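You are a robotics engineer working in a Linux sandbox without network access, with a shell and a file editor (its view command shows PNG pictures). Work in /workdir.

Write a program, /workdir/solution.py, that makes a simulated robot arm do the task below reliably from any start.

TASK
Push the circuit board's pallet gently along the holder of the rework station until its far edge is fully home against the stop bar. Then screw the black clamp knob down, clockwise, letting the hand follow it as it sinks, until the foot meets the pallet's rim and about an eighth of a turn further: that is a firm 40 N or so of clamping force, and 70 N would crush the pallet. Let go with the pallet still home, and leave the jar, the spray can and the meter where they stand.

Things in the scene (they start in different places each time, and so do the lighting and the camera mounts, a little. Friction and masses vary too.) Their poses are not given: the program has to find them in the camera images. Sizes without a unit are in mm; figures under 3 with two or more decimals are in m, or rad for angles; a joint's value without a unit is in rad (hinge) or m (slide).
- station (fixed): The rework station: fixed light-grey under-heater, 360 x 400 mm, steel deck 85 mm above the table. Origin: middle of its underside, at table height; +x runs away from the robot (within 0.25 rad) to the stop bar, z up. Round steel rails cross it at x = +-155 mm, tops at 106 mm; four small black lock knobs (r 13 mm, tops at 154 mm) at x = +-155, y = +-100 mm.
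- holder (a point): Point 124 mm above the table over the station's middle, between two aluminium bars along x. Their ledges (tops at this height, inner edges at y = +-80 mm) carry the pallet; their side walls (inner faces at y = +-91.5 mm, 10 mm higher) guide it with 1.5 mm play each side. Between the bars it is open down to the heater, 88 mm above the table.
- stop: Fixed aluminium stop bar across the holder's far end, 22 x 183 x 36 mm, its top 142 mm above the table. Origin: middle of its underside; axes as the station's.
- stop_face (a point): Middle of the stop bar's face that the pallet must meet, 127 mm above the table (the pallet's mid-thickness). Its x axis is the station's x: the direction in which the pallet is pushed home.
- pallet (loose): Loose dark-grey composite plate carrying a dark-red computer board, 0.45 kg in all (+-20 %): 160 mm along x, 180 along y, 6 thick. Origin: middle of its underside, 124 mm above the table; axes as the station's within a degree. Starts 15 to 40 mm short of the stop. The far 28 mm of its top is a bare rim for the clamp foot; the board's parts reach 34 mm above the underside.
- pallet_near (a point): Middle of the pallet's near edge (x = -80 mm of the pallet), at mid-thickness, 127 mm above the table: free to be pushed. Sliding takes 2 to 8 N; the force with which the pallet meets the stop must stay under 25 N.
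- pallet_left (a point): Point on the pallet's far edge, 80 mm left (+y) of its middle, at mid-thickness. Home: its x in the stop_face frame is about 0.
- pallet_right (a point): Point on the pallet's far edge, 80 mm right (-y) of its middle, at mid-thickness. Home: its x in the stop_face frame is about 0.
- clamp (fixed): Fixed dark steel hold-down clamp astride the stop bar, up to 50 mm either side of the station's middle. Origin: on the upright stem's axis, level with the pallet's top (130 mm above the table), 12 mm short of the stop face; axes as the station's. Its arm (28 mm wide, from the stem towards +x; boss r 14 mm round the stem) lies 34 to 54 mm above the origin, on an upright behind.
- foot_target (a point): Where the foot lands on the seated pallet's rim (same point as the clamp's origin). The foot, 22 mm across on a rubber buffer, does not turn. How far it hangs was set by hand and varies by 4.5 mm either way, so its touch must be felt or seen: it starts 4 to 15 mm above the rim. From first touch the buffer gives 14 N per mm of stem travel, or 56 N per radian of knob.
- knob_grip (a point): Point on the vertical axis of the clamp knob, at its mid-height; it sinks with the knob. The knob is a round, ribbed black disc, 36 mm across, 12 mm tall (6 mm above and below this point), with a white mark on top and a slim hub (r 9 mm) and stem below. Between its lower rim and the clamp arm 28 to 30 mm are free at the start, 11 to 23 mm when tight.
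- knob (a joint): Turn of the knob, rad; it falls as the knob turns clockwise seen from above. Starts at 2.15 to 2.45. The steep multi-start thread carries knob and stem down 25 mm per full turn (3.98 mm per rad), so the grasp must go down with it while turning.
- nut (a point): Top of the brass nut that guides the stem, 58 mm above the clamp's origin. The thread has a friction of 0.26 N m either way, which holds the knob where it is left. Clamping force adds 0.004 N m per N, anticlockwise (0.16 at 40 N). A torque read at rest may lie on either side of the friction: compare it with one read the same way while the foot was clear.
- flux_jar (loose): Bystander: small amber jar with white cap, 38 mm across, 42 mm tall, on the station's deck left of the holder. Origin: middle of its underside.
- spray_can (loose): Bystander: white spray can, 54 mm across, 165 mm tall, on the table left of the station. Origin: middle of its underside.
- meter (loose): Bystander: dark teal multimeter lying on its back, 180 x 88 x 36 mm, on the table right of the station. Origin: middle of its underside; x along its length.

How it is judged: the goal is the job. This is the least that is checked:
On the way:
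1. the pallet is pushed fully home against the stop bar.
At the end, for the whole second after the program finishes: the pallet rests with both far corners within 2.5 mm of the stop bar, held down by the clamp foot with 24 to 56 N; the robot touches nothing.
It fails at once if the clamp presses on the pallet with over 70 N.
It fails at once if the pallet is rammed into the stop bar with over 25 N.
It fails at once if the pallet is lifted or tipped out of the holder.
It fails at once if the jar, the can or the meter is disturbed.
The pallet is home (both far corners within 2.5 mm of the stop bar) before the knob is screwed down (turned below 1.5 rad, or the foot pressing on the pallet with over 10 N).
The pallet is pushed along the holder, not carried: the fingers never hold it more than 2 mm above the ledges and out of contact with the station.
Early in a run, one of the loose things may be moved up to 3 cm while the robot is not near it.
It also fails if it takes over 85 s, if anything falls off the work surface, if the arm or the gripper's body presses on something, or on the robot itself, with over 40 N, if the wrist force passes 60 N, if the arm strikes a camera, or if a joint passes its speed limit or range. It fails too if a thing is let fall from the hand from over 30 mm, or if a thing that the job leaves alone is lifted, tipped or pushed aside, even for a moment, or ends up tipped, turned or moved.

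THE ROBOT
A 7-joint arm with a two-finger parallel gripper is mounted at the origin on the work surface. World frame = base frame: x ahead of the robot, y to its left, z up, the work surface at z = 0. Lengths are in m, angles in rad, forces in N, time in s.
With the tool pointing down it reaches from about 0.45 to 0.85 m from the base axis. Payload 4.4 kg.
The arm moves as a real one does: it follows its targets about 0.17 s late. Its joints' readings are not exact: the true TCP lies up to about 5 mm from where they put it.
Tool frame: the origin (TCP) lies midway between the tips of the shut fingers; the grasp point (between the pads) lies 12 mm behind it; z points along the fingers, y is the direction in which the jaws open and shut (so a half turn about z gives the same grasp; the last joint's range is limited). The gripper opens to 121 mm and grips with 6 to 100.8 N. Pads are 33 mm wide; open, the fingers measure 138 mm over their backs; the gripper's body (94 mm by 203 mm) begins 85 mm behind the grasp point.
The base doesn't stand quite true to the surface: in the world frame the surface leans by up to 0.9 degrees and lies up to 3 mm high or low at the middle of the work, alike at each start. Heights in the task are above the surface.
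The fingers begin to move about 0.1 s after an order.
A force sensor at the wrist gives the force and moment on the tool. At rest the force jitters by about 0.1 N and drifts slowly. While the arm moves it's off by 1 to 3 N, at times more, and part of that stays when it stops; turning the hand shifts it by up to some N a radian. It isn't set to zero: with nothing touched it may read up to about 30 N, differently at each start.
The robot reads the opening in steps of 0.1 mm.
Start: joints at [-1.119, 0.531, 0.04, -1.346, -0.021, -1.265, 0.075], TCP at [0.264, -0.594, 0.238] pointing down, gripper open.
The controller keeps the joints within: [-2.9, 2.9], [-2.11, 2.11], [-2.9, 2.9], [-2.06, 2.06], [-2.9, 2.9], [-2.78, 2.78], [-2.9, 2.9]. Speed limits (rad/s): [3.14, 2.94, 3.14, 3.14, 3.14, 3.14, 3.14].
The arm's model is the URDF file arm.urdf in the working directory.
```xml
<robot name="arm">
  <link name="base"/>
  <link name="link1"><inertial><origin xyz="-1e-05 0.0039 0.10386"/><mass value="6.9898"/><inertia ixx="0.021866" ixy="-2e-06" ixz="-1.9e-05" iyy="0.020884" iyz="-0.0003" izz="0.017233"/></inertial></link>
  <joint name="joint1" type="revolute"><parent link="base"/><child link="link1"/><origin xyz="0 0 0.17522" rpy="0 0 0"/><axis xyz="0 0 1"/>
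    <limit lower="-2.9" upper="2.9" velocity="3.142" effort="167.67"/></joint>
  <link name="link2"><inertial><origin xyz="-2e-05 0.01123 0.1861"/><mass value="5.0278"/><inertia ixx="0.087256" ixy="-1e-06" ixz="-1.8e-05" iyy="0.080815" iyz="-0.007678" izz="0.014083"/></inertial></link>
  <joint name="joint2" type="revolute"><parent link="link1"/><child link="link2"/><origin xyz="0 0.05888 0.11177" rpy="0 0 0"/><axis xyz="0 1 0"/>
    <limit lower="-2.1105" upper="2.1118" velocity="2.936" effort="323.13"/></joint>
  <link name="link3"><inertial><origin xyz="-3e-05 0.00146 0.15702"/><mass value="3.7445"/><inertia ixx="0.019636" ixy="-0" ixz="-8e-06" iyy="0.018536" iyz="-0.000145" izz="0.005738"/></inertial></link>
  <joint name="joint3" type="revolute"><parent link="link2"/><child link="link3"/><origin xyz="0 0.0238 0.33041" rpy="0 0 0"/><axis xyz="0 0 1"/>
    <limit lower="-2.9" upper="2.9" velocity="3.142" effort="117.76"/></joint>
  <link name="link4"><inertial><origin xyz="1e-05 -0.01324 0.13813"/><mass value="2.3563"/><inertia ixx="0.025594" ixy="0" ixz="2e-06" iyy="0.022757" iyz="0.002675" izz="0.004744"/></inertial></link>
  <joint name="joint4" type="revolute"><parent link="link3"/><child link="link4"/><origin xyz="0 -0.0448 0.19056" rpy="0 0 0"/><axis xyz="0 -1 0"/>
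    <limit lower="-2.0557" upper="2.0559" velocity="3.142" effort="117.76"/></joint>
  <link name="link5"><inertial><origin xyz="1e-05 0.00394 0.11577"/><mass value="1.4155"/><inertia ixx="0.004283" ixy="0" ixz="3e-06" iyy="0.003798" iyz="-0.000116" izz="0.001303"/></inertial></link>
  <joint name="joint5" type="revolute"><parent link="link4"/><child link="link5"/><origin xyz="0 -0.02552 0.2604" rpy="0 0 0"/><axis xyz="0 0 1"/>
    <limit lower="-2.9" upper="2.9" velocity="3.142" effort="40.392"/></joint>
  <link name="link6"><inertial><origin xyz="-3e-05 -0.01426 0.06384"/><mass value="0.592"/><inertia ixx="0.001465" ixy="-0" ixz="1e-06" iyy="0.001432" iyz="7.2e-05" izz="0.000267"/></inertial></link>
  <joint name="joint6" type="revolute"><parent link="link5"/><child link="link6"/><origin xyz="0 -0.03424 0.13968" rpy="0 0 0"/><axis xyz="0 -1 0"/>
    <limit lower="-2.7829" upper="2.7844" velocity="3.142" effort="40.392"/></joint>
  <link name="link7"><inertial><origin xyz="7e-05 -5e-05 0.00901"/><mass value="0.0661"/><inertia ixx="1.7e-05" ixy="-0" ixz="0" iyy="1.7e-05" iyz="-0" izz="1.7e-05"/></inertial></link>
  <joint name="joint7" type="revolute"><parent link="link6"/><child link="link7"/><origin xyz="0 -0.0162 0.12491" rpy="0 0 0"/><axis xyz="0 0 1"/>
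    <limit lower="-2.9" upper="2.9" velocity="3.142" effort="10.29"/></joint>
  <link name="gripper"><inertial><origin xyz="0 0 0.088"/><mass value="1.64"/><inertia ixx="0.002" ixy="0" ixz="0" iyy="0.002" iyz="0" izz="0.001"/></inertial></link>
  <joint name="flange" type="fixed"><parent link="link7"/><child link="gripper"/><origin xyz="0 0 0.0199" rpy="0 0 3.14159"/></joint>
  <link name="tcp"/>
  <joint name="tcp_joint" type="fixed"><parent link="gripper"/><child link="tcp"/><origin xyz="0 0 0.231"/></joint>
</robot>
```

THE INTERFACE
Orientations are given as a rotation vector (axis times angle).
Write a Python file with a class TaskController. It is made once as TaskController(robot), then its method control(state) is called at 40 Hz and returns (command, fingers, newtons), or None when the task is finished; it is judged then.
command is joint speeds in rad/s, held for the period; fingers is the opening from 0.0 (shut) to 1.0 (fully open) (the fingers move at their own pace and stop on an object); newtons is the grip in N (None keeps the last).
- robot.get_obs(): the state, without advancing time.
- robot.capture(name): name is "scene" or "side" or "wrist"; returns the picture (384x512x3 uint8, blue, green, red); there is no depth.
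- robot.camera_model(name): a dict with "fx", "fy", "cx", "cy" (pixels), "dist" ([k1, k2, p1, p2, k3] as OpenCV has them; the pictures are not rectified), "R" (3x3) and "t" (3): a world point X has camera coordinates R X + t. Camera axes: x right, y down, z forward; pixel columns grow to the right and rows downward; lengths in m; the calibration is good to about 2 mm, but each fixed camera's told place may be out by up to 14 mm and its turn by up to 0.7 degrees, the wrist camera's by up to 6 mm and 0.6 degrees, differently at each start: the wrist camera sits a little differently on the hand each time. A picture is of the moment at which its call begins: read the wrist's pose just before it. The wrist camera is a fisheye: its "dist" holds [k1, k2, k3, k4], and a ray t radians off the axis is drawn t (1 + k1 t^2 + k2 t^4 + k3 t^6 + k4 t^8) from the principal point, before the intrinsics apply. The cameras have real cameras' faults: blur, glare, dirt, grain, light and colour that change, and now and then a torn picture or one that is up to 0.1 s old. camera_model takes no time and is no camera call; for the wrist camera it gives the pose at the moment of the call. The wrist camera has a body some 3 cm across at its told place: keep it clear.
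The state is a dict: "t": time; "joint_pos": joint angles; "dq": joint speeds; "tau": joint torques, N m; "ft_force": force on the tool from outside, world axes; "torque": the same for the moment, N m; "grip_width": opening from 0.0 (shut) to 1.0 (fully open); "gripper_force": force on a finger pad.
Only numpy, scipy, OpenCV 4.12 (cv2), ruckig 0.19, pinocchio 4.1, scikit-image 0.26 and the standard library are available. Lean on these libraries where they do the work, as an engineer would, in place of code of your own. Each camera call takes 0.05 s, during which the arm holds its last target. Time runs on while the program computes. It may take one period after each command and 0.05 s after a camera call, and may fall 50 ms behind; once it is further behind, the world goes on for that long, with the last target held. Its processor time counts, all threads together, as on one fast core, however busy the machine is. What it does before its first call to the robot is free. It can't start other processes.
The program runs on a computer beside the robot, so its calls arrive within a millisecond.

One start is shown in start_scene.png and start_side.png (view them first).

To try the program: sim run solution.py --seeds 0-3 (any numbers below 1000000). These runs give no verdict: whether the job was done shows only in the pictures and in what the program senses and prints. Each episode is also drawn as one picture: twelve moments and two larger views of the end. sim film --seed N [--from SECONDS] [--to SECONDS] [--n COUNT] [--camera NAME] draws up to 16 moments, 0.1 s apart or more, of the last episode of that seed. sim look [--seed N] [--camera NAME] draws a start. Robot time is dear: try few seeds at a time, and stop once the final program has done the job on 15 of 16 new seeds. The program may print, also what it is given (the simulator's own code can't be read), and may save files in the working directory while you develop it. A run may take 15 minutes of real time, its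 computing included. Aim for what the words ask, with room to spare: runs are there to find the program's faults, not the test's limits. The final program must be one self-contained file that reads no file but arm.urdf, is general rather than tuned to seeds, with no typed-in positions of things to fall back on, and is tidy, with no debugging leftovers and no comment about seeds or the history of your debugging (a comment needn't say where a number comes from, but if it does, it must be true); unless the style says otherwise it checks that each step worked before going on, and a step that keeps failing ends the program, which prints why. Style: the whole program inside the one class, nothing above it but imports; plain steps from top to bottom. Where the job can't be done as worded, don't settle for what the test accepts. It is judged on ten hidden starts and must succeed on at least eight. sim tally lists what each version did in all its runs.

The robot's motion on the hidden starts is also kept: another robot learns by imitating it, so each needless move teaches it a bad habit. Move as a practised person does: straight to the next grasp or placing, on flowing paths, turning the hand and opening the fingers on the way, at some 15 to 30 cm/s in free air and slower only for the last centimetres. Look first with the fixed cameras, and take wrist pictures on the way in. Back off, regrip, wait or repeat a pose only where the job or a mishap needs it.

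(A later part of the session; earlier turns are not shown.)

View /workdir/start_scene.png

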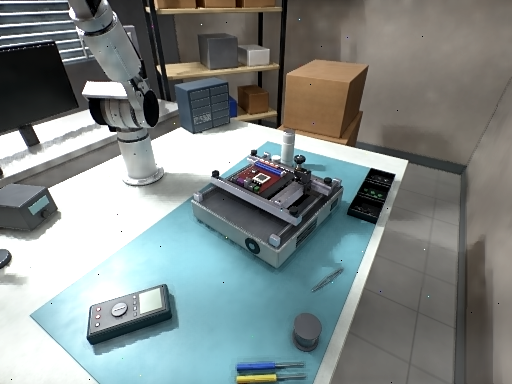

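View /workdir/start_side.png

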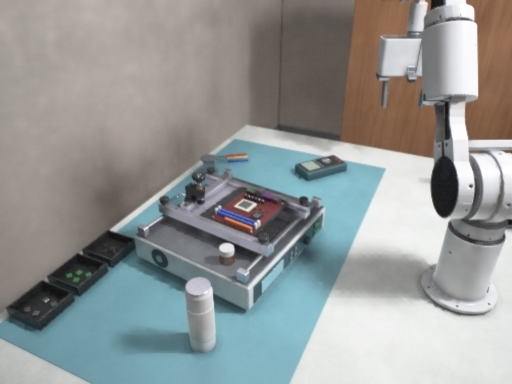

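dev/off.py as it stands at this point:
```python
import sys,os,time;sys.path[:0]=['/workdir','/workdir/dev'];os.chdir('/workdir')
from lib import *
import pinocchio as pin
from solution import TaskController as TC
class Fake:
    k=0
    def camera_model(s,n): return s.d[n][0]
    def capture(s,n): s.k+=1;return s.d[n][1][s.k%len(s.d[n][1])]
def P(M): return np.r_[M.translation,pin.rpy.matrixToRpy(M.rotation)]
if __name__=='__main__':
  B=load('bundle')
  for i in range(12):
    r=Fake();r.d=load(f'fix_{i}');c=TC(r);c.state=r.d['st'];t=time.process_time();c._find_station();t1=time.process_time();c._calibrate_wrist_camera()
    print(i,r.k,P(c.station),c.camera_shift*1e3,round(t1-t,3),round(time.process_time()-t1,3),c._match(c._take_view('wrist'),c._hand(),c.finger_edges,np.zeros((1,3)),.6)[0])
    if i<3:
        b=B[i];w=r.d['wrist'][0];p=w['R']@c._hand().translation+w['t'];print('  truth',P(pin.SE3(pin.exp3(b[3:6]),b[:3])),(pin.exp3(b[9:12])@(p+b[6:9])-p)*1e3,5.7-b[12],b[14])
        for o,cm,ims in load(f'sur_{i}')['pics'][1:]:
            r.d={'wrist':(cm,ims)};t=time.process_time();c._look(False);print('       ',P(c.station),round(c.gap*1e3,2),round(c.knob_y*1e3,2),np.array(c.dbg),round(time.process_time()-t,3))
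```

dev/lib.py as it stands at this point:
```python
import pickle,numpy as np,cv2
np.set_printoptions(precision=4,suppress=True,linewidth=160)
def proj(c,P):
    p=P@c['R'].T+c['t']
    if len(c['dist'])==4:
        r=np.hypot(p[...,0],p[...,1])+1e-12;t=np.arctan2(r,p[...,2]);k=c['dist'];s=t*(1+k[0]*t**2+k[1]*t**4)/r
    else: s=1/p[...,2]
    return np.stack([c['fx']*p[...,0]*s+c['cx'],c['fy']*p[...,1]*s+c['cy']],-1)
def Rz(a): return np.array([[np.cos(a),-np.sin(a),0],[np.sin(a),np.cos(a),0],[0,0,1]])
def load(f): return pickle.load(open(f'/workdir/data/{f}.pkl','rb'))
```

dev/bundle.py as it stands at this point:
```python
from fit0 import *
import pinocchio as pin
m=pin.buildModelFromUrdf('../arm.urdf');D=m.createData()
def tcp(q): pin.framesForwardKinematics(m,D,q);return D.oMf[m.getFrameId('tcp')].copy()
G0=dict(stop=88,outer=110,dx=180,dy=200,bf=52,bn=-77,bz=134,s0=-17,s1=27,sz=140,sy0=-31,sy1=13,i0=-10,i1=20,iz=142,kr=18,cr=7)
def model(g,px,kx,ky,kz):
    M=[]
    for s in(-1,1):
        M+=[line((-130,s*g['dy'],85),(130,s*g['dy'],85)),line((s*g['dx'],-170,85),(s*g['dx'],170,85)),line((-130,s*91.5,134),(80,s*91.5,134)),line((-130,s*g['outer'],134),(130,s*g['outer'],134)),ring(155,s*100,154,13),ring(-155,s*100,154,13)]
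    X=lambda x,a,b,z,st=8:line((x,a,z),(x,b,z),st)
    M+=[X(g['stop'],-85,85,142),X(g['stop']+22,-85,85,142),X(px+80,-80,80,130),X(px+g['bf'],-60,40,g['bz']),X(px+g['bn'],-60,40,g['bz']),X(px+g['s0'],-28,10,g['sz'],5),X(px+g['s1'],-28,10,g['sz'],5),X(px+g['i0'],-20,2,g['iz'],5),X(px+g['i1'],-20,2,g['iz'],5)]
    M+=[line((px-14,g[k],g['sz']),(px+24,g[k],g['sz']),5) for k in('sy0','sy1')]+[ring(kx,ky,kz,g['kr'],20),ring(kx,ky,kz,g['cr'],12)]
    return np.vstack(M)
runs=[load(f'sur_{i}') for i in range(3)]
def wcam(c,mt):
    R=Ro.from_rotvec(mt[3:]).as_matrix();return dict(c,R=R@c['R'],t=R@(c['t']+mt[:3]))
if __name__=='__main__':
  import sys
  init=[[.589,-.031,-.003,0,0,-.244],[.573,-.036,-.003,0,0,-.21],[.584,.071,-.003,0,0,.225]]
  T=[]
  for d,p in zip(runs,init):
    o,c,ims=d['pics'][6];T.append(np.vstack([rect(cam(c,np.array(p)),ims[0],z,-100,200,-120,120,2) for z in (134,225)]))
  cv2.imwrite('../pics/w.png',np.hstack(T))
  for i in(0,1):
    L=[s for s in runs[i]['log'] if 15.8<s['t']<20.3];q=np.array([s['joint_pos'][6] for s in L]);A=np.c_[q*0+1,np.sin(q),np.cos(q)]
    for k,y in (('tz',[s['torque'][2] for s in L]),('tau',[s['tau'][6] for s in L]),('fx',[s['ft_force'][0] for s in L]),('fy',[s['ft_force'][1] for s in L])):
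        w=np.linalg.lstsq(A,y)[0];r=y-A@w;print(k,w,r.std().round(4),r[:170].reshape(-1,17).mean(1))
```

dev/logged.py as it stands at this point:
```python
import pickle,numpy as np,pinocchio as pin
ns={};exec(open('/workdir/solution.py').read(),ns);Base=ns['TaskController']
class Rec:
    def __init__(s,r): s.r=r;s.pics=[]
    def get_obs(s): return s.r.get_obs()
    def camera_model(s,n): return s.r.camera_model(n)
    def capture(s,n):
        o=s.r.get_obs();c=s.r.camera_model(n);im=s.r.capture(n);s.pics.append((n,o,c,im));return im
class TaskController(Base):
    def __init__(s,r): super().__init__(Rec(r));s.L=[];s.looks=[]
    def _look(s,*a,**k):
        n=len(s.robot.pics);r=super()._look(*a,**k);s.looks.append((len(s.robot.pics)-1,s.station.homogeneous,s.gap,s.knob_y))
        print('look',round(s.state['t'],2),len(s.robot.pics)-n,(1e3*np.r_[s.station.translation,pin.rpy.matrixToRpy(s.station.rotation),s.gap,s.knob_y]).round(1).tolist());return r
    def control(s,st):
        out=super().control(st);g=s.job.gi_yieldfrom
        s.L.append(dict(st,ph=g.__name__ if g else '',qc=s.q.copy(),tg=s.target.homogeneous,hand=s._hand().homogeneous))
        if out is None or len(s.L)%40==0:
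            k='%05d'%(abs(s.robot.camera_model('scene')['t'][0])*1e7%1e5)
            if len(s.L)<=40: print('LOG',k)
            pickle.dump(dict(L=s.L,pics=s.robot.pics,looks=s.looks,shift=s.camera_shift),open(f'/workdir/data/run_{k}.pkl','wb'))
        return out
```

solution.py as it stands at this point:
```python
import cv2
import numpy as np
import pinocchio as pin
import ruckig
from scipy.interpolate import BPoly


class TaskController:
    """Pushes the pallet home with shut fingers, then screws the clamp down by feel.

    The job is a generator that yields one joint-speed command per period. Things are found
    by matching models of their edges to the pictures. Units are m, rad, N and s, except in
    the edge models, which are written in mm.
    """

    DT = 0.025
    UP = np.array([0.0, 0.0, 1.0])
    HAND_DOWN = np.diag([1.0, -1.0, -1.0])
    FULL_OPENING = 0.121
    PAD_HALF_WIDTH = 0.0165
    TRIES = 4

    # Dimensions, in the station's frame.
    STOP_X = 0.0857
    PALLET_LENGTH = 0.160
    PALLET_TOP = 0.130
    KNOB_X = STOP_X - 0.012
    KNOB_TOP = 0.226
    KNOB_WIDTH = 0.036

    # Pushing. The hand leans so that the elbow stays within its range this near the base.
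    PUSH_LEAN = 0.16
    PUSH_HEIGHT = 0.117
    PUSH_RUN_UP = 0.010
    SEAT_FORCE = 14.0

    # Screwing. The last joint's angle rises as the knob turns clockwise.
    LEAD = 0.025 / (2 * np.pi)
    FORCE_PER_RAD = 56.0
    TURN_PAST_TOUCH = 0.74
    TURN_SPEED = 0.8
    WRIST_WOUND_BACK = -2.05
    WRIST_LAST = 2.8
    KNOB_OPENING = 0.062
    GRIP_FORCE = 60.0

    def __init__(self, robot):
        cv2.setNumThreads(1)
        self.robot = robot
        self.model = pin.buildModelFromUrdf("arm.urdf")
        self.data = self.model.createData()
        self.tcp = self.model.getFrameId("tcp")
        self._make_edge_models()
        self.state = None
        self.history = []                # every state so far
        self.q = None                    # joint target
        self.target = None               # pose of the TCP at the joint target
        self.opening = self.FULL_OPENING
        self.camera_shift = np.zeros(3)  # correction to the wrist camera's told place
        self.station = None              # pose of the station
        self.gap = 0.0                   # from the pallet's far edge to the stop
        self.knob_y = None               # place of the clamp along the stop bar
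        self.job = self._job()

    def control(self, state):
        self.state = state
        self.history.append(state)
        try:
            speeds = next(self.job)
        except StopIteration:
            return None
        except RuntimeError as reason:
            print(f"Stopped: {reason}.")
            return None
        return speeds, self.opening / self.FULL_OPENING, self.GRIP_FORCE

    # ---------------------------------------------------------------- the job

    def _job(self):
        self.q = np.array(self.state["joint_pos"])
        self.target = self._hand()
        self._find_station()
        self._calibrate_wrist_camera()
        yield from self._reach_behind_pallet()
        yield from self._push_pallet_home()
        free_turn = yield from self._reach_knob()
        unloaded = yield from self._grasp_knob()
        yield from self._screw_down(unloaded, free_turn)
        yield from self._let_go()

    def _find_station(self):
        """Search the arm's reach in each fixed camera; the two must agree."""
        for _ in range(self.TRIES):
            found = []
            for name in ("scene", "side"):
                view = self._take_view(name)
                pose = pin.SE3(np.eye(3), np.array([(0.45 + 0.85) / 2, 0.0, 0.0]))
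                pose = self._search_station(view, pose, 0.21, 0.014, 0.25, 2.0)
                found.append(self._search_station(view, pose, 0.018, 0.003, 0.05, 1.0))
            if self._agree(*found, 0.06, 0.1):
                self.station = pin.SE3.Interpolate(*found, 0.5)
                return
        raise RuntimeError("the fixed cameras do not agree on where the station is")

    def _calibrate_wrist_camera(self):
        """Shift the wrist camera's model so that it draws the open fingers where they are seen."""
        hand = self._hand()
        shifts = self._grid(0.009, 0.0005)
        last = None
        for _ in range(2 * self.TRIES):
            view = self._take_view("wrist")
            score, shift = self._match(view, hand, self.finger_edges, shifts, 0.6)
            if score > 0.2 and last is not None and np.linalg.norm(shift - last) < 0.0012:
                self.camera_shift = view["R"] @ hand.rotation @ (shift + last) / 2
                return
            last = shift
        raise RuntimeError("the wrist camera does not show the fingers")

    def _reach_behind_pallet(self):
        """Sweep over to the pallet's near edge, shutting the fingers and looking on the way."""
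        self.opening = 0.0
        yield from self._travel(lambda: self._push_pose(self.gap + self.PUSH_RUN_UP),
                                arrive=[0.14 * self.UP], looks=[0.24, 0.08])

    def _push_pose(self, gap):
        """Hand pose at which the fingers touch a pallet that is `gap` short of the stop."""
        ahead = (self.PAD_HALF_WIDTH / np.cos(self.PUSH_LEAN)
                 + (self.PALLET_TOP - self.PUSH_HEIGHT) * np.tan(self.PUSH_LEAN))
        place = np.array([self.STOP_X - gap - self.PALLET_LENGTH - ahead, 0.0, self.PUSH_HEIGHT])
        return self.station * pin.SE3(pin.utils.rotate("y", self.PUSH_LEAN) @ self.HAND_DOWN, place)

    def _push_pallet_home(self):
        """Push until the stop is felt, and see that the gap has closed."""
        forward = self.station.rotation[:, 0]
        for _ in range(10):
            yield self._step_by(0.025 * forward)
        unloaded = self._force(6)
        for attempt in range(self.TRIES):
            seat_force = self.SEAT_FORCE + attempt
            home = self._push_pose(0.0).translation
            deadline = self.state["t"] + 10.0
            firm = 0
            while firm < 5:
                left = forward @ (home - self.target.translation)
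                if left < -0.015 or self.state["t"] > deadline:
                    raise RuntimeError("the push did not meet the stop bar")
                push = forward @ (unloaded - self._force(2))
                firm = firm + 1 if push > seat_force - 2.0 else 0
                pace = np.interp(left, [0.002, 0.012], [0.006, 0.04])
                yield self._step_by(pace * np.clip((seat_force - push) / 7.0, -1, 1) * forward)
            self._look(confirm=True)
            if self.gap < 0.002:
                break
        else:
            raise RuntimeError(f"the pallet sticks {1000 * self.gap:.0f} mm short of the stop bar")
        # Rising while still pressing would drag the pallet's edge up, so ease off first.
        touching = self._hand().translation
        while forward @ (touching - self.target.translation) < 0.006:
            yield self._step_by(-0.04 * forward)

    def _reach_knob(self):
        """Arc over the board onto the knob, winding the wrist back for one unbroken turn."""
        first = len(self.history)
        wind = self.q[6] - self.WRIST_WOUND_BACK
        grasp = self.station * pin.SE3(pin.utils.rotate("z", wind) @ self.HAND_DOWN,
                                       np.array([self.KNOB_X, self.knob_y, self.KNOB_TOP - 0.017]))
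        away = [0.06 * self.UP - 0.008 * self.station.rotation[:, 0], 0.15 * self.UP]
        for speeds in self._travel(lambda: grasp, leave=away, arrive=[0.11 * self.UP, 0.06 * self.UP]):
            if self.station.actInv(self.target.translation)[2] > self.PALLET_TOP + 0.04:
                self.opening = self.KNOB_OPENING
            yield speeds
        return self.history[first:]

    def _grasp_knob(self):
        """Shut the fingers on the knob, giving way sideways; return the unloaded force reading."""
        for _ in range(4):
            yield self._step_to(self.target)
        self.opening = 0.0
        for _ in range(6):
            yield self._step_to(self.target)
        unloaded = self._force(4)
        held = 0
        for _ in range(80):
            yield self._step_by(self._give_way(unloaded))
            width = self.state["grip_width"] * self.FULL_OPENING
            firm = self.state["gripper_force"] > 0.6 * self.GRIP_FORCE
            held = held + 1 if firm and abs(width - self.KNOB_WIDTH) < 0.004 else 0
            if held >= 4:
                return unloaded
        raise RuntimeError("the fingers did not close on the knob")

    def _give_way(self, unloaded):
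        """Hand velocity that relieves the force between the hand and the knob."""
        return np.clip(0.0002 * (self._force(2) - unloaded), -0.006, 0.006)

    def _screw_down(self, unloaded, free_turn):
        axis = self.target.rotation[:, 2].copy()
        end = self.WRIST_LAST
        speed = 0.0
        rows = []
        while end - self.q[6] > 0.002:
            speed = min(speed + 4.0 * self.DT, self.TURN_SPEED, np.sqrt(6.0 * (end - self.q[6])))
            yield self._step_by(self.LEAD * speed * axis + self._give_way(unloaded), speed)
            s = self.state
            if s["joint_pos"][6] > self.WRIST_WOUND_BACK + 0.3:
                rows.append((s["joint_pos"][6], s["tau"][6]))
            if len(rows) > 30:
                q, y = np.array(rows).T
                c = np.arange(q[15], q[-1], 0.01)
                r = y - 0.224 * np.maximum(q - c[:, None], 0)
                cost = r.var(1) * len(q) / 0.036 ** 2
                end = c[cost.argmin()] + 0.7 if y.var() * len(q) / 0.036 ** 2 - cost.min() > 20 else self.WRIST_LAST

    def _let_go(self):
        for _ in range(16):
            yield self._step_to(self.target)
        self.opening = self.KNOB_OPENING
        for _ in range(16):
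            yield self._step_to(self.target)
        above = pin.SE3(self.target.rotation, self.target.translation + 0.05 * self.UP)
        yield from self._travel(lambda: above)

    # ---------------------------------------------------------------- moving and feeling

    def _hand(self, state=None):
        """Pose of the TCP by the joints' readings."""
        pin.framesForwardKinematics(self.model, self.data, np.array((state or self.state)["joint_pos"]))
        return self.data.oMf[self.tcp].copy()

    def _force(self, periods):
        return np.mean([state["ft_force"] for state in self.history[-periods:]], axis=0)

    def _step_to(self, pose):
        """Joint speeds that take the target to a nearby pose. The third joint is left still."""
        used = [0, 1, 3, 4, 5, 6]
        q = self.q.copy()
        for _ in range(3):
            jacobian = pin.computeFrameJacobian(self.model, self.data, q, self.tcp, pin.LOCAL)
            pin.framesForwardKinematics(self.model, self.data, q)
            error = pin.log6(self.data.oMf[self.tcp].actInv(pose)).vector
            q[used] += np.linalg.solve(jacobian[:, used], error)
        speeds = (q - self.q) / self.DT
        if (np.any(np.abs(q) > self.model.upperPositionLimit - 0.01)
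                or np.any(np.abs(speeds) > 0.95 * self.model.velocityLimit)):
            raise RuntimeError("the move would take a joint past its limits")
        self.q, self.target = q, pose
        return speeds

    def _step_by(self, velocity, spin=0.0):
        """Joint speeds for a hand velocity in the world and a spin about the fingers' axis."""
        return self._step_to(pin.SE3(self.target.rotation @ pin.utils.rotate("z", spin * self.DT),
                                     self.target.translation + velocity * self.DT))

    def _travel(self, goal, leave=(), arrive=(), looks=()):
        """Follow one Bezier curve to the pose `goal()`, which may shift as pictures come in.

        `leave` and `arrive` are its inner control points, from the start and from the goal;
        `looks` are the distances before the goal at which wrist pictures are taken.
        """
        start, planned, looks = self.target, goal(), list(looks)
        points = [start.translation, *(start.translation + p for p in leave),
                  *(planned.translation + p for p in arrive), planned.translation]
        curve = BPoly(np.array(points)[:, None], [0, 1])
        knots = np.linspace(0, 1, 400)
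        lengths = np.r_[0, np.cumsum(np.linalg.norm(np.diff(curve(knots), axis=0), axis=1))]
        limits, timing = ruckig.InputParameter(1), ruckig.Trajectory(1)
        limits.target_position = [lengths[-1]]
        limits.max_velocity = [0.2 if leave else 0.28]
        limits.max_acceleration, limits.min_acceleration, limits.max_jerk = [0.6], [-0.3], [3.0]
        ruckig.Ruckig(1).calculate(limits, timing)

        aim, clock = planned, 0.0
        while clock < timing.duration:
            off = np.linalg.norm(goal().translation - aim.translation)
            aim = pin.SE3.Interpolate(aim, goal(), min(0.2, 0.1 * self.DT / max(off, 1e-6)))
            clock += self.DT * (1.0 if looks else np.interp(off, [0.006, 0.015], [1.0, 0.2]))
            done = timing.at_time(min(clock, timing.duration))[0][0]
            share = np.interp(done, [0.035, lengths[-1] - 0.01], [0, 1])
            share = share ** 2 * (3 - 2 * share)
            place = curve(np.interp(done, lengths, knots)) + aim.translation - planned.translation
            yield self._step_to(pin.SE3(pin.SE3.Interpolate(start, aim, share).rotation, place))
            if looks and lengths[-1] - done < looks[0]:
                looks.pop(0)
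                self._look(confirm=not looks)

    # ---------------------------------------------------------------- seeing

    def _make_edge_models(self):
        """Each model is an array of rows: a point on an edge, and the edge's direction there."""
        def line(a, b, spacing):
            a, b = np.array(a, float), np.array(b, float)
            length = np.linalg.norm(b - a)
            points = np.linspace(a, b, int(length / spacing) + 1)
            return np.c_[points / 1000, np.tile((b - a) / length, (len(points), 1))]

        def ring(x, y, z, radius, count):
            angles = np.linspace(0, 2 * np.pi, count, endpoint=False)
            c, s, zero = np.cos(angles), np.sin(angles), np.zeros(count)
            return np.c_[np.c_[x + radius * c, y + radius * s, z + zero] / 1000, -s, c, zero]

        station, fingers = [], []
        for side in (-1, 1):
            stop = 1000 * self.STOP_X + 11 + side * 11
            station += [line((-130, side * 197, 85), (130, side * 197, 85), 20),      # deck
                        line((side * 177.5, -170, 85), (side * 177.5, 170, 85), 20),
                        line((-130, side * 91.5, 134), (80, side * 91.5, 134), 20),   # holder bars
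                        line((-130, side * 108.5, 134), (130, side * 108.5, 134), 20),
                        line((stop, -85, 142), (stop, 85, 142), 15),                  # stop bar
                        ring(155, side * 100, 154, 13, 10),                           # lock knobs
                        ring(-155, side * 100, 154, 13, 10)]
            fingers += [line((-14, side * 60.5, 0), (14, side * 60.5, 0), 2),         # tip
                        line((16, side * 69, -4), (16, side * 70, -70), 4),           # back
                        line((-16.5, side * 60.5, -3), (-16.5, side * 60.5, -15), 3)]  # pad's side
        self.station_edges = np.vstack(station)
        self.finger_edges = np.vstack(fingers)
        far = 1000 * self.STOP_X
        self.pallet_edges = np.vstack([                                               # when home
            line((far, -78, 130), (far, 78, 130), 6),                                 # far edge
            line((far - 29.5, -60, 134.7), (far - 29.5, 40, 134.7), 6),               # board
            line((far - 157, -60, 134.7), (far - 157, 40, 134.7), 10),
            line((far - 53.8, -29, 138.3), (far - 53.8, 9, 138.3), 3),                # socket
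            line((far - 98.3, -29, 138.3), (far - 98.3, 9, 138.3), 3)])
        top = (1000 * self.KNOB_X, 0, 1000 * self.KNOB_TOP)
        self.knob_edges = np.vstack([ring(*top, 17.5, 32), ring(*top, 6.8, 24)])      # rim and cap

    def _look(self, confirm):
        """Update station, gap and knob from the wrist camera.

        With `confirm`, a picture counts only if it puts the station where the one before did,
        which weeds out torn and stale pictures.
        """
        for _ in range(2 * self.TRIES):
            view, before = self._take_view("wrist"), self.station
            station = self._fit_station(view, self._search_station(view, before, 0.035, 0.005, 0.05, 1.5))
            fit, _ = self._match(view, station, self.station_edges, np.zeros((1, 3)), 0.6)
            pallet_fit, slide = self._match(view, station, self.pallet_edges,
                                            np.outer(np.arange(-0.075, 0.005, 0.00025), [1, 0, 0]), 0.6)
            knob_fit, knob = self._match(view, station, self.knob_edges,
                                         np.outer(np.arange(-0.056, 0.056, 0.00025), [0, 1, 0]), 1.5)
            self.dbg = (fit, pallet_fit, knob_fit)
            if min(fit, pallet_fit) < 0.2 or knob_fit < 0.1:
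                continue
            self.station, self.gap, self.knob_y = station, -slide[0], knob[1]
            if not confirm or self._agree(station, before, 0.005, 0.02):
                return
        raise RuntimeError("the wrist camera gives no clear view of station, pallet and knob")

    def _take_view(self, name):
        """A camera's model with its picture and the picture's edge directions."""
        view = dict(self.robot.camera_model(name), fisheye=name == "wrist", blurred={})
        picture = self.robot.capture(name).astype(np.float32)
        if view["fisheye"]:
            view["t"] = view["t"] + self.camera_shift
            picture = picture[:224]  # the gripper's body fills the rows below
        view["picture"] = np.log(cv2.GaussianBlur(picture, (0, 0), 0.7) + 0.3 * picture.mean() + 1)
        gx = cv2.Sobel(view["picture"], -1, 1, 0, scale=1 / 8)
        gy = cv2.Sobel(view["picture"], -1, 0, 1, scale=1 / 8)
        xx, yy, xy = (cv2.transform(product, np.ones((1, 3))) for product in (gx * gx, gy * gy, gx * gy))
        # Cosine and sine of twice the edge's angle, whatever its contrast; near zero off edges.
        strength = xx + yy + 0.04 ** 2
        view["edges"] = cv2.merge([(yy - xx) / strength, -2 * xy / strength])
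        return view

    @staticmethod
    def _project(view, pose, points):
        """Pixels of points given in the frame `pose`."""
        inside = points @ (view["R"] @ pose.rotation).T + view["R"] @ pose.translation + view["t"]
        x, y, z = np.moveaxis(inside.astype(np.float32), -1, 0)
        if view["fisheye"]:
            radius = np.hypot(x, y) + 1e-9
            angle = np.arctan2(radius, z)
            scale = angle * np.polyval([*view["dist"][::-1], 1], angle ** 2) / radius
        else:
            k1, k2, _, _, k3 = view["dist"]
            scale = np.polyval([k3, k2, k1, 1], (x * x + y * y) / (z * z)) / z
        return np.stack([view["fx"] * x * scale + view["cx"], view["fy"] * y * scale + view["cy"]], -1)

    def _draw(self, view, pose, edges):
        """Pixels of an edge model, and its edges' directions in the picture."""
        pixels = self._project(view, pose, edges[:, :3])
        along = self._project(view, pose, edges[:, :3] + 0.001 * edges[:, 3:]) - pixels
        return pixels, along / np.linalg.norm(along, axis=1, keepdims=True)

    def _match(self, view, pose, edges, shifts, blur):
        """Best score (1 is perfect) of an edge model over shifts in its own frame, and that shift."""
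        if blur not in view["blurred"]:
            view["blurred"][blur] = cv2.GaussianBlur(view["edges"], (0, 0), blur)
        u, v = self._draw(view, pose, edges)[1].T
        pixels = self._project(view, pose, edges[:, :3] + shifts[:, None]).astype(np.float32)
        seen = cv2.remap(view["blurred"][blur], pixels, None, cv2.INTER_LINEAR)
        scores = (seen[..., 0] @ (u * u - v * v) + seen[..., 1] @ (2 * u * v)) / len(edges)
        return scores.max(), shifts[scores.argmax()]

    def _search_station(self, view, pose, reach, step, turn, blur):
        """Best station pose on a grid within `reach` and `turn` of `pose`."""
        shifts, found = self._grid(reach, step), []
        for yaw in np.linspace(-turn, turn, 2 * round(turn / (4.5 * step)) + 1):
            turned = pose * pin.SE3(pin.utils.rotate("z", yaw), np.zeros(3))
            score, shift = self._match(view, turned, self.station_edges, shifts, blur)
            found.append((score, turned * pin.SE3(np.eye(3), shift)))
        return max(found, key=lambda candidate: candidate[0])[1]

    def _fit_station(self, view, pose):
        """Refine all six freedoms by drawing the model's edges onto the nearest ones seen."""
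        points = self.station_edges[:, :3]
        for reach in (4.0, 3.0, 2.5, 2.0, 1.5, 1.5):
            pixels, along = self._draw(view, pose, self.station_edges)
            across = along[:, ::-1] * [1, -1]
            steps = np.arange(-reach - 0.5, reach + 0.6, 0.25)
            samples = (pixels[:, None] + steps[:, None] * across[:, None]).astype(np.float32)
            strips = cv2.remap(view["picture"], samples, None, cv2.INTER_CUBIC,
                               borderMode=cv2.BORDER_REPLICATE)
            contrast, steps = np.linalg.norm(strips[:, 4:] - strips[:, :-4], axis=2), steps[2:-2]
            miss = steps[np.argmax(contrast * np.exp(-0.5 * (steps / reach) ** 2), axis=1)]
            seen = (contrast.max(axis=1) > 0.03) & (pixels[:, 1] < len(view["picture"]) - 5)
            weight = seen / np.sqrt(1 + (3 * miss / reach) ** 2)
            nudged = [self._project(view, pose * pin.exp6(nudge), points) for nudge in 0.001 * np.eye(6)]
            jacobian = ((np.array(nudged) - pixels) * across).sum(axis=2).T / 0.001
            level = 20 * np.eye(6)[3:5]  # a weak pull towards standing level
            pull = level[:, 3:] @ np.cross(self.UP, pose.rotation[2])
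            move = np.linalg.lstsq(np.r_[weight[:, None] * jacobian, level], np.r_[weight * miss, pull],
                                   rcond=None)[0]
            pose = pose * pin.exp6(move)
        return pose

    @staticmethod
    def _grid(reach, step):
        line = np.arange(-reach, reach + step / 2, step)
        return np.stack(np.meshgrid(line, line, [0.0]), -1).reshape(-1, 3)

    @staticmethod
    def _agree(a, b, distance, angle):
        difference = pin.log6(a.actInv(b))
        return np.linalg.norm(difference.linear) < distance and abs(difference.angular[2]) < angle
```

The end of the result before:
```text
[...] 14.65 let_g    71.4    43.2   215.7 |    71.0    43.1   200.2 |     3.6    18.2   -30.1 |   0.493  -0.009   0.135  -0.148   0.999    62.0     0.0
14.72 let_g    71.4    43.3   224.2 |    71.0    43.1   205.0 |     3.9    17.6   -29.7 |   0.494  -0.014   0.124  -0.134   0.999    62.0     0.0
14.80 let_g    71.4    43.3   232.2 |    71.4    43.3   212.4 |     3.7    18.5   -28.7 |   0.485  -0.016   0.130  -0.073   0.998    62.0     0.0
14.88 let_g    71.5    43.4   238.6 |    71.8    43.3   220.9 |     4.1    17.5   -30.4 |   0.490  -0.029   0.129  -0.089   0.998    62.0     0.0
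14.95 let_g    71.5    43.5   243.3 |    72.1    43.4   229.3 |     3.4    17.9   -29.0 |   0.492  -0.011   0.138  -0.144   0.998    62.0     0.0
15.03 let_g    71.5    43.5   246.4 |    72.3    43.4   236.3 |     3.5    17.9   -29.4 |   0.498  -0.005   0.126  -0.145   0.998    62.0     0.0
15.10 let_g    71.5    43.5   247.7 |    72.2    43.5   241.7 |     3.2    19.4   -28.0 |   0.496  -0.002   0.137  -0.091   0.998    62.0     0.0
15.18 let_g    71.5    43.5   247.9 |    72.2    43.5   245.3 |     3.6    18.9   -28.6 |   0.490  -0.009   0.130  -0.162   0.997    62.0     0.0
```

```bash
cd /workdir; cat > dev/ov.py <<'E'
from off import *
def replay(k):
    d=load('run_'+k);r=Fake();c=TC(r);c.state=d['L'][0];r.d={}
    for n,o,cm,im in d['pics']:
        if n!='wrist': r.d[n]=(cm,[im])
    c._find_station();c.camera_shift=d['shift']
    for n,o,cm,im in d['pics']:
        if n=='wrist' and o['t']>1.6:
            r.d={n:(cm,[im])}
            try: c._look(False)
            except RuntimeError: print('REJ')
            yield c,o,im
if __name__=='__main__':
  T=[]
  for k in sys.argv[1:]:
    for c,o,im in replay(k):
        v=c._take_view('wrist');im=cv2.resize(im[10:230,126:386],None,fx=3.5,fy=3.5,interpolation=cv2.INTER_CUBIC);print(o['t'],P(c.station),c.gap,c.knob_y,getattr(c,'dbg',0))
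        for E,s,col in((c.station_edges,0,(0,255,255)),(c.pallet_edges,[-c.gap,0,0],(0,255,0)),(c.knob_edges,[0,c.knob_y,0],(0,0,255))):
            for u in c._project(v,c.station,E[:,:3]+s): cv2.circle(im,tuple(((u-[126,10]+.5)*3.5).astype(int).tolist()),1,col,-1)
        T.append(im)
  T+=[T[0]*0]*(len(T)%2);cv2.imwrite('pics/w.png',np.vstack([np.hstack(T[i:i+2]) for i in range(0,len(T),2)]))
E
python dev/ov.py 99735
```

View /workdir/pics/w.png

```text
2.275 [ 0.5966 -0.0417 -0.0026 -0.0373 -0.0231 -0.2375] 0.024999999999999953 0.0557500000000001 (np.float64(0.3751660778003725), np.float64(0.8195311533209235), np.float64(0.25434764020719125))
2.925 [ 0.5957 -0.0355  0.0024  0.005  -0.0104 -0.2357] 0.025249999999999953 0.04300000000000009 (np.float64(0.4750607576332132), np.float64(0.8854983335694738), np.float64(0.3297309194024726))
2.975 [ 0.5961 -0.0352  0.0038  0.0069 -0.0061 -0.2367] 0.026249999999999954 0.042250000000000086 (np.float64(0.5022072151268168), np.float64(0.8980714739764207), np.float64(0.38085379800724517))
6.275 [ 0.5956 -0.0363  0.0039  0.0112 -0.0052 -0.2414] -0.0007500000000000701 0.041750000000000086 (np.float64(0.3573138054839699), np.float64(0.651465871148321), np.float64(0.4428882570672856))
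```

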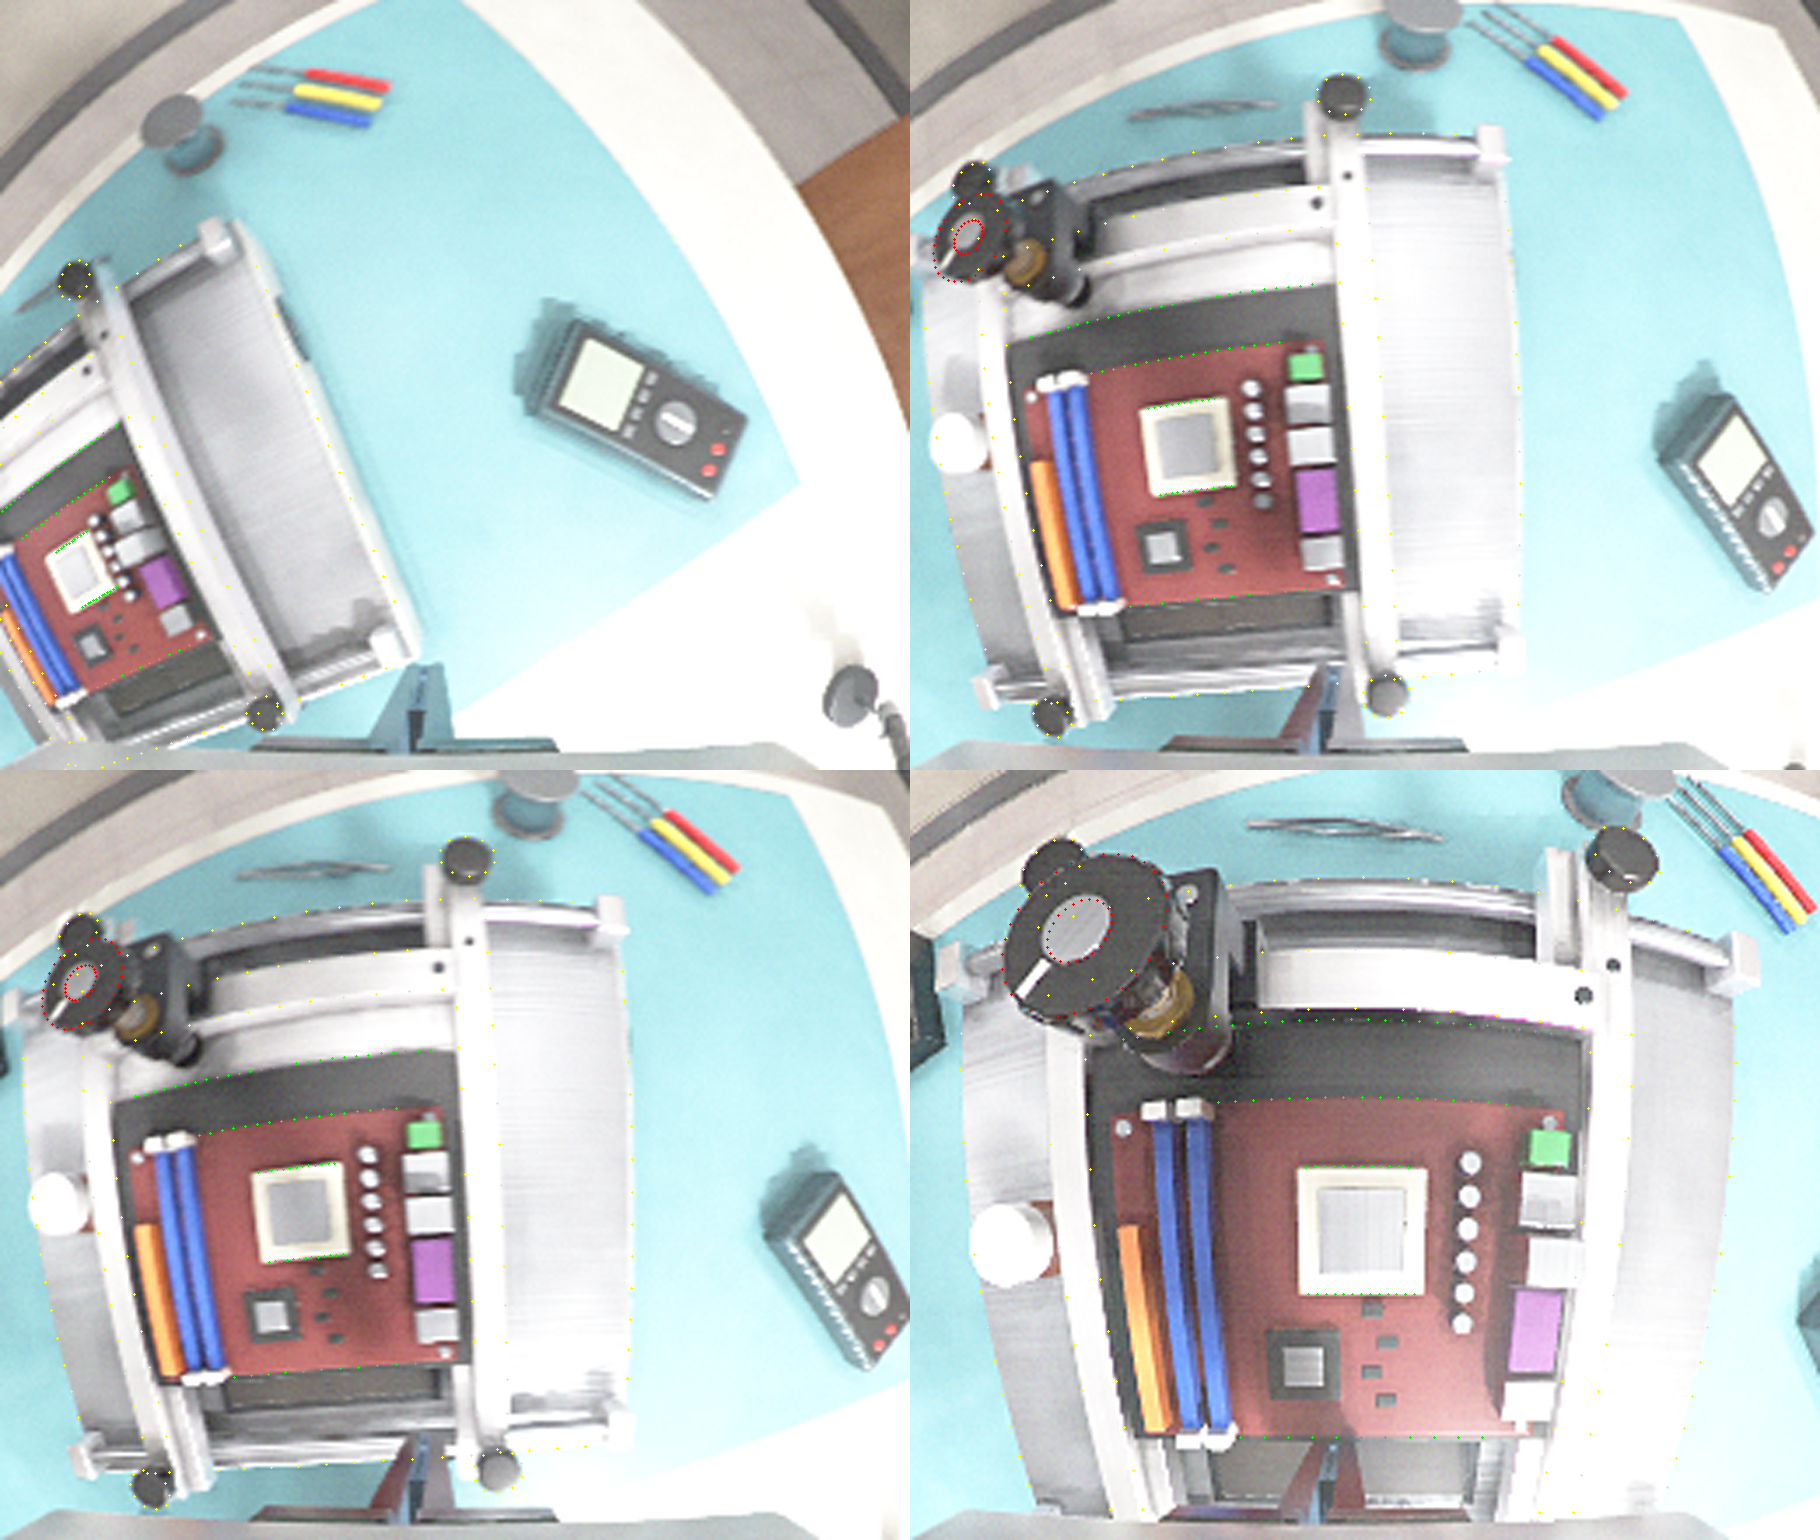

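```bash
cd /workdir; python - <<'E'
s=open('solution.py').read()
def R(a,b):
    global s
    assert a in s,a; s=s.replace(a,b)
R("arrive=[0.14 * self.UP], looks=[0.24, 0.08]","arrive=[0.16 * self.UP], looks=[0.16, 0.07]")
R("[0.002, 0.012], [0.006, 0.04]","[0.001, 0.010], [0.01, 0.04]")
R("firm < 5","firm < 3")
R("self._look(confirm=True)","self._look(confirm=self._knob_top)")
R("self._look(confirm=not looks)","self._look(confirm=None if looks else lambda: goal().translation)")
R('''        grasp = self.station * pin.SE3(pin.utils.rotate("z", wind) @ self.HAND_DOWN,
                                       np.array([self.KNOB_X, self.knob_y, self.KNOB_TOP - 0.017]))
''','''        grasp = pin.SE3(self.station.rotation @ pin.utils.rotate("z", wind) @ self.HAND_DOWN,
                        self._knob_top() - self.GRASP_DEPTH * self.UP)
''')
R("    KNOB_OPENING = 0.062\n","    KNOB_OPENING = 0.062\n    GRASP_DEPTH = 0.018\n")
R("self.knob_y = None  ","self.knob_y = 0.0   ")
R('''    def _grasp_knob(self):''','''    def _knob_top(self):
        return self.station.act(np.array([self.KNOB_X, self.knob_y, self.KNOB_TOP]))

    def _grasp_knob(self):''')
R('''        for _ in range(4):
            yield self._step_to(self.target)
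        self.opening = 0.0
        for _ in range(6):
            yield self._step_to(self.target)
        unloaded = self._force(4)''','''        self.opening = 0.0
        for _ in range(7):
            yield self._step_to(self.target)
        unloaded = self._force(5)  # the fingers have not reached the knob yet''')
R("held >= 4","held >= 2")
R("        limits.max_velocity = [0.2 if leave else 0.28]\n","        turn = np.linalg.norm(pin.log3(start.rotation.T @ planned.rotation))\n        limits.max_velocity = [lengths[-1] / max(lengths[-1] / 0.28, turn / 1.9)]\n")
R('''            share = np.interp(done, [0.035, lengths[-1] - 0.01], [0, 1])
            share = share ** 2 * (3 - 2 * share)
''','''            share = done / lengths[-1]
''')
R('''        With `confirm`, a picture counts only if it puts the station where the one before did,
        which weeds out torn and stale pictures.''','''        If `confirm` gives a point, a picture counts only when it puts that point where the
        picture before did, which weeds out torn and stale ones.''')
R('''view, before = self._take_view("wrist"), self.station
            station = self._fit_station(view, self._search_station(view, before, 0.035, 0.005, 0.05, 1.5))''','''before = confirm() if confirm else None
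            view = self._take_view("wrist")
            station = self._search_station(view, self.station, 0.035, 0.005, 0.05, 1.5)
            station = self._fit_station(view, station)''')
R("self._agree(station, before, 0.005, 0.02)","np.linalg.norm(confirm() - before) < 0.005")
R("if len(rows) > 30:","if len(rows) > 30 and speed == self.TURN_SPEED:")
R('''        for _ in range(16):
            yield self._step_to(self.target)
        self.opening = self.KNOB_OPENING
        for _ in range(16):''','''        for _ in range(8):
            yield self._step_to(self.target)
        self.opening = self.KNOB_OPENING
        for _ in range(8):''')
open('solution.py','w').write(s)
E
rm data/run_*; sim run dev/logged.py --seeds 1-5
```

```bash
cd /workdir; cat > dev/tq.py <<'E'
from lib import *
import glob,sys
T=[]
for f in ([f'data/run_{k}.pkl' for k in sys.argv[1:]] or sorted(glob.glob('data/run_*'))):
    L=pickle.load(open(f,'rb'))['L'];ph=np.array([s['ph'] for s in L]);R=np.array([s['hand'][:3,:3] for s in L]);q=np.array([s['joint_pos'][6] for s in L])
    tz=-np.einsum('ni,ni->n',R[:,:,2],[s['torque'] for s in L]);tau=np.array([s['tau'][6] for s in L]);F=np.array([s['ft_force'] for s in L]);w=np.array([s['grip_width']*121 for s in L])
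    A=np.c_[q*0+1,R[:,0,0],R[:,1,0],R[:,2,0],R[:,2,1],R[:,0,2],R[:,1,2]]
    i=np.where(ph=='_reach_knob')[0];free=np.r_[np.where(ph=='_reach_behind_pallet')[0],i[12:],i[-1]+np.arange(1,7)]
    rid=np.diag([0,0,0,1,1,1,1])*.02
    c=np.linalg.lstsq(np.r_[A[free],rid],np.r_[np.c_[tz,F][free],np.zeros((7,4))])[0];r=np.c_[tz,F]-A@c
    post=(ph=='_let_go')&(w>45);print(f,c[:,0],r[free].std(0),r[post].mean(0))
    im=np.full((330,900,3),255,np.uint8);k=np.isin(ph,['_screw_down','_let_go'])&(w<36)
    for y in np.arange(.1,.51,.05):cv2.line(im,(0,int(330-(y-.05)*700)),(900,int(330-(y-.05)*700)),(220,)*3);cv2.putText(im,f'{y:.2f}',(0,int(330-(y-.05)*700)),0,.4,0)
    for x in np.arange(-2,3,.5):cv2.line(im,(int((x+2.3)*170),0),(int((x+2.3)*170),330),(220,)*3)
    for y,col in((np.convolve(tau-.18,np.ones(7)/7,'same'),(0,170,0)),(r[:,0],(0,0,255)),(r[:,0]+.00398*r[:,3],(0,0,0)),(.15+r[:,1]*.005,(255,0,0)),(.15+r[:,2]*.005,(255,0,255)),(.15+r[:,3]*.005,(0,150,255))):
        cv2.polylines(im,[np.c_[(q[k]+2.3)*170,330-(y[k]-.05)*700].astype(np.int32)],False,col)
    cv2.putText(im,f,(60,15),0,.5,0);T.append(im)
T+=[T[0]*0]*(len(T)%2);cv2.imwrite('pics/w.png',np.vstack([np.hstack(T[i:i+2]) for i in range(0,len(T),2)]))
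E
python dev/tq.py
```

View /workdir/pics/w.png

```text
seed 1: ran (15.72 s, 0.19 s of it while the program computed)
  peaks (forces smoothed over 0.04 s; joint_speed as a share of its limit): {'wrist_N': 17.09, 'joint_speed': 0.58}
  printed:
    LOG 07213
    look 2.77 1 [586.6, 71.3, 4.5, 2.7, -2.9, 230.1, 26.2, -2.2]
    look 3.17 1 [587.9, 73.9, 1.9, 3.0, -6.5, 227.9, 26.5, -5.0]
    look 5.79 1 [587.3, 72.6, 3.2, 4.5, -7.2, 223.8, -0.3, -7.5]
seed 2: ran (16.12 s, 0.15 s of it while the program computed)
  peaks (forces smoothed over 0.04 s; joint_speed as a share of its limit): {'wrist_N': 17.42, 'joint_speed': 0.61}
  printed:
    LOG 82869
    look 2.58 1 [570.4, -35.1, 0.4, 3.6, -5.6, -199.0, 31.2, 25.8]
    look 2.98 1 [572.6, -32.8, -1.2, 0.5, -7.3, -206.9, 32.7, 24.5]
    look 5.72 1 [572.3, -33.7, 0.8, -2.4, -8.3, -210.6, -0.3, 23.3]
seed 3: ran (14.99 s, 0.17 s of it while the program computed)
  peaks (forces smoothed over 0.04 s; joint_speed as a share of its limit): {'wrist_N': 17.65, 'joint_speed': 0.57}
  printed:
    LOG 75361
    look 2.39 1 [560.3, -43.4, 5.4, 8.1, 2.0, 43.9, 21.0, -1.7]
    look 2.79 1 [562.2, -41.0, 3.1, 1.9, -7.4, 45.6, 21.5, -5.7]
    look 5.37 1 [562.2, -42.3, 3.9, 4.2, -5.6, 40.0, 0.2, -7.0]
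seed 4: ran (14.85 s, 0.15 s of it while the program computed)
  peaks (forces smoothed over 0.04 s; joint_speed as a share of its limit): {'wrist_N': 17.86, 'joint_speed': 0.64}
  printed:
    LOG 48245
    look 2.7 1 [611.3, 3.4, -1.8, 8.5, -8.2, -200.4, 17.0, -9.2]
    look 3.1 1 [612.9, 4.4, -2.9, 1.3, -8.9, -203.5, 18.0, -12.5]
    look 5.6 1 [612.3, 3.4, -2.1, 5.8, -4.0, -206.9, -0.0, -12.5]
seed 5: ran (16.48 s, 0.08 s of it while the program computed)
  peaks (forces smoothed over 0.04 s; joint_speed as a share of its limit): {'wrist_N': 17.18, 'joint_speed': 0.64}
  printed:
    LOG 50686
    look 2.71 1 [603.8, 48.0, 0.8, -2.5, 1.4, -101.4, 38.2, -9.5]
    look 3.11 1 [605.5, 49.6, -1.3, -0.4, -13.2, -109.2, 38.2, -10.7]
    look 6.11 1 [604.9, 49.0, 0.0, 2.3, -9.2, -111.8, -0.5, -12.0]
seed 1 drawn, picture: /workdir/pics/film_22_1.png
seed 2 drawn, picture: /workdir/pics/film_22_2.png
seed 3 drawn, picture: /workdir/pics/film_22_3.png
seed 4 drawn, picture: /workdir/pics/film_22_4.png
seed 5 drawn, picture: /workdir/pics/film_22_5.png
5 run
```

```text
data/run_07213.pkl [ 0.0126 -0.2319 -0.0991 -0.1696  0.281   0.1509 -0.0612] [0.0045 1.0853 1.1268 1.2316] [0.0038 1.0522 0.558  2.0034]
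data/run_48245.pkl [ 0.0148 -0.1184 -0.1817 -0.0753 -0.1588  0.0979  0.1838] [0.004  1.0517 0.9683 1.1716] [-0.0042 -1.512   0.1857 -1.034 ]
data/run_50686.pkl [ 0.0333  0.3311  0.8056 -0.012   0.1207 -0.0183 -0.2168] [0.0071 1.2863 1.0806 1.0752] [-0.006   1.1675 -1.5278  4.0694]
data/run_75361.pkl [ 0.0041  0.0106 -0.0591 -0.1514  0.0766  0.1577 -0.004 ] [0.0039 1.0497 1.0156 1.1014] [ 0.0018  0.5306 -0.0779  0.6374]
data/run_82869.pkl [ 0.0083 -0.0067 -0.0893 -0.3015  0.0409 -0.0653  0.0899] [0.0046 1.0449 1.0463 1.1965] [0.0053 0.0125 2.6246 1.1545]
```

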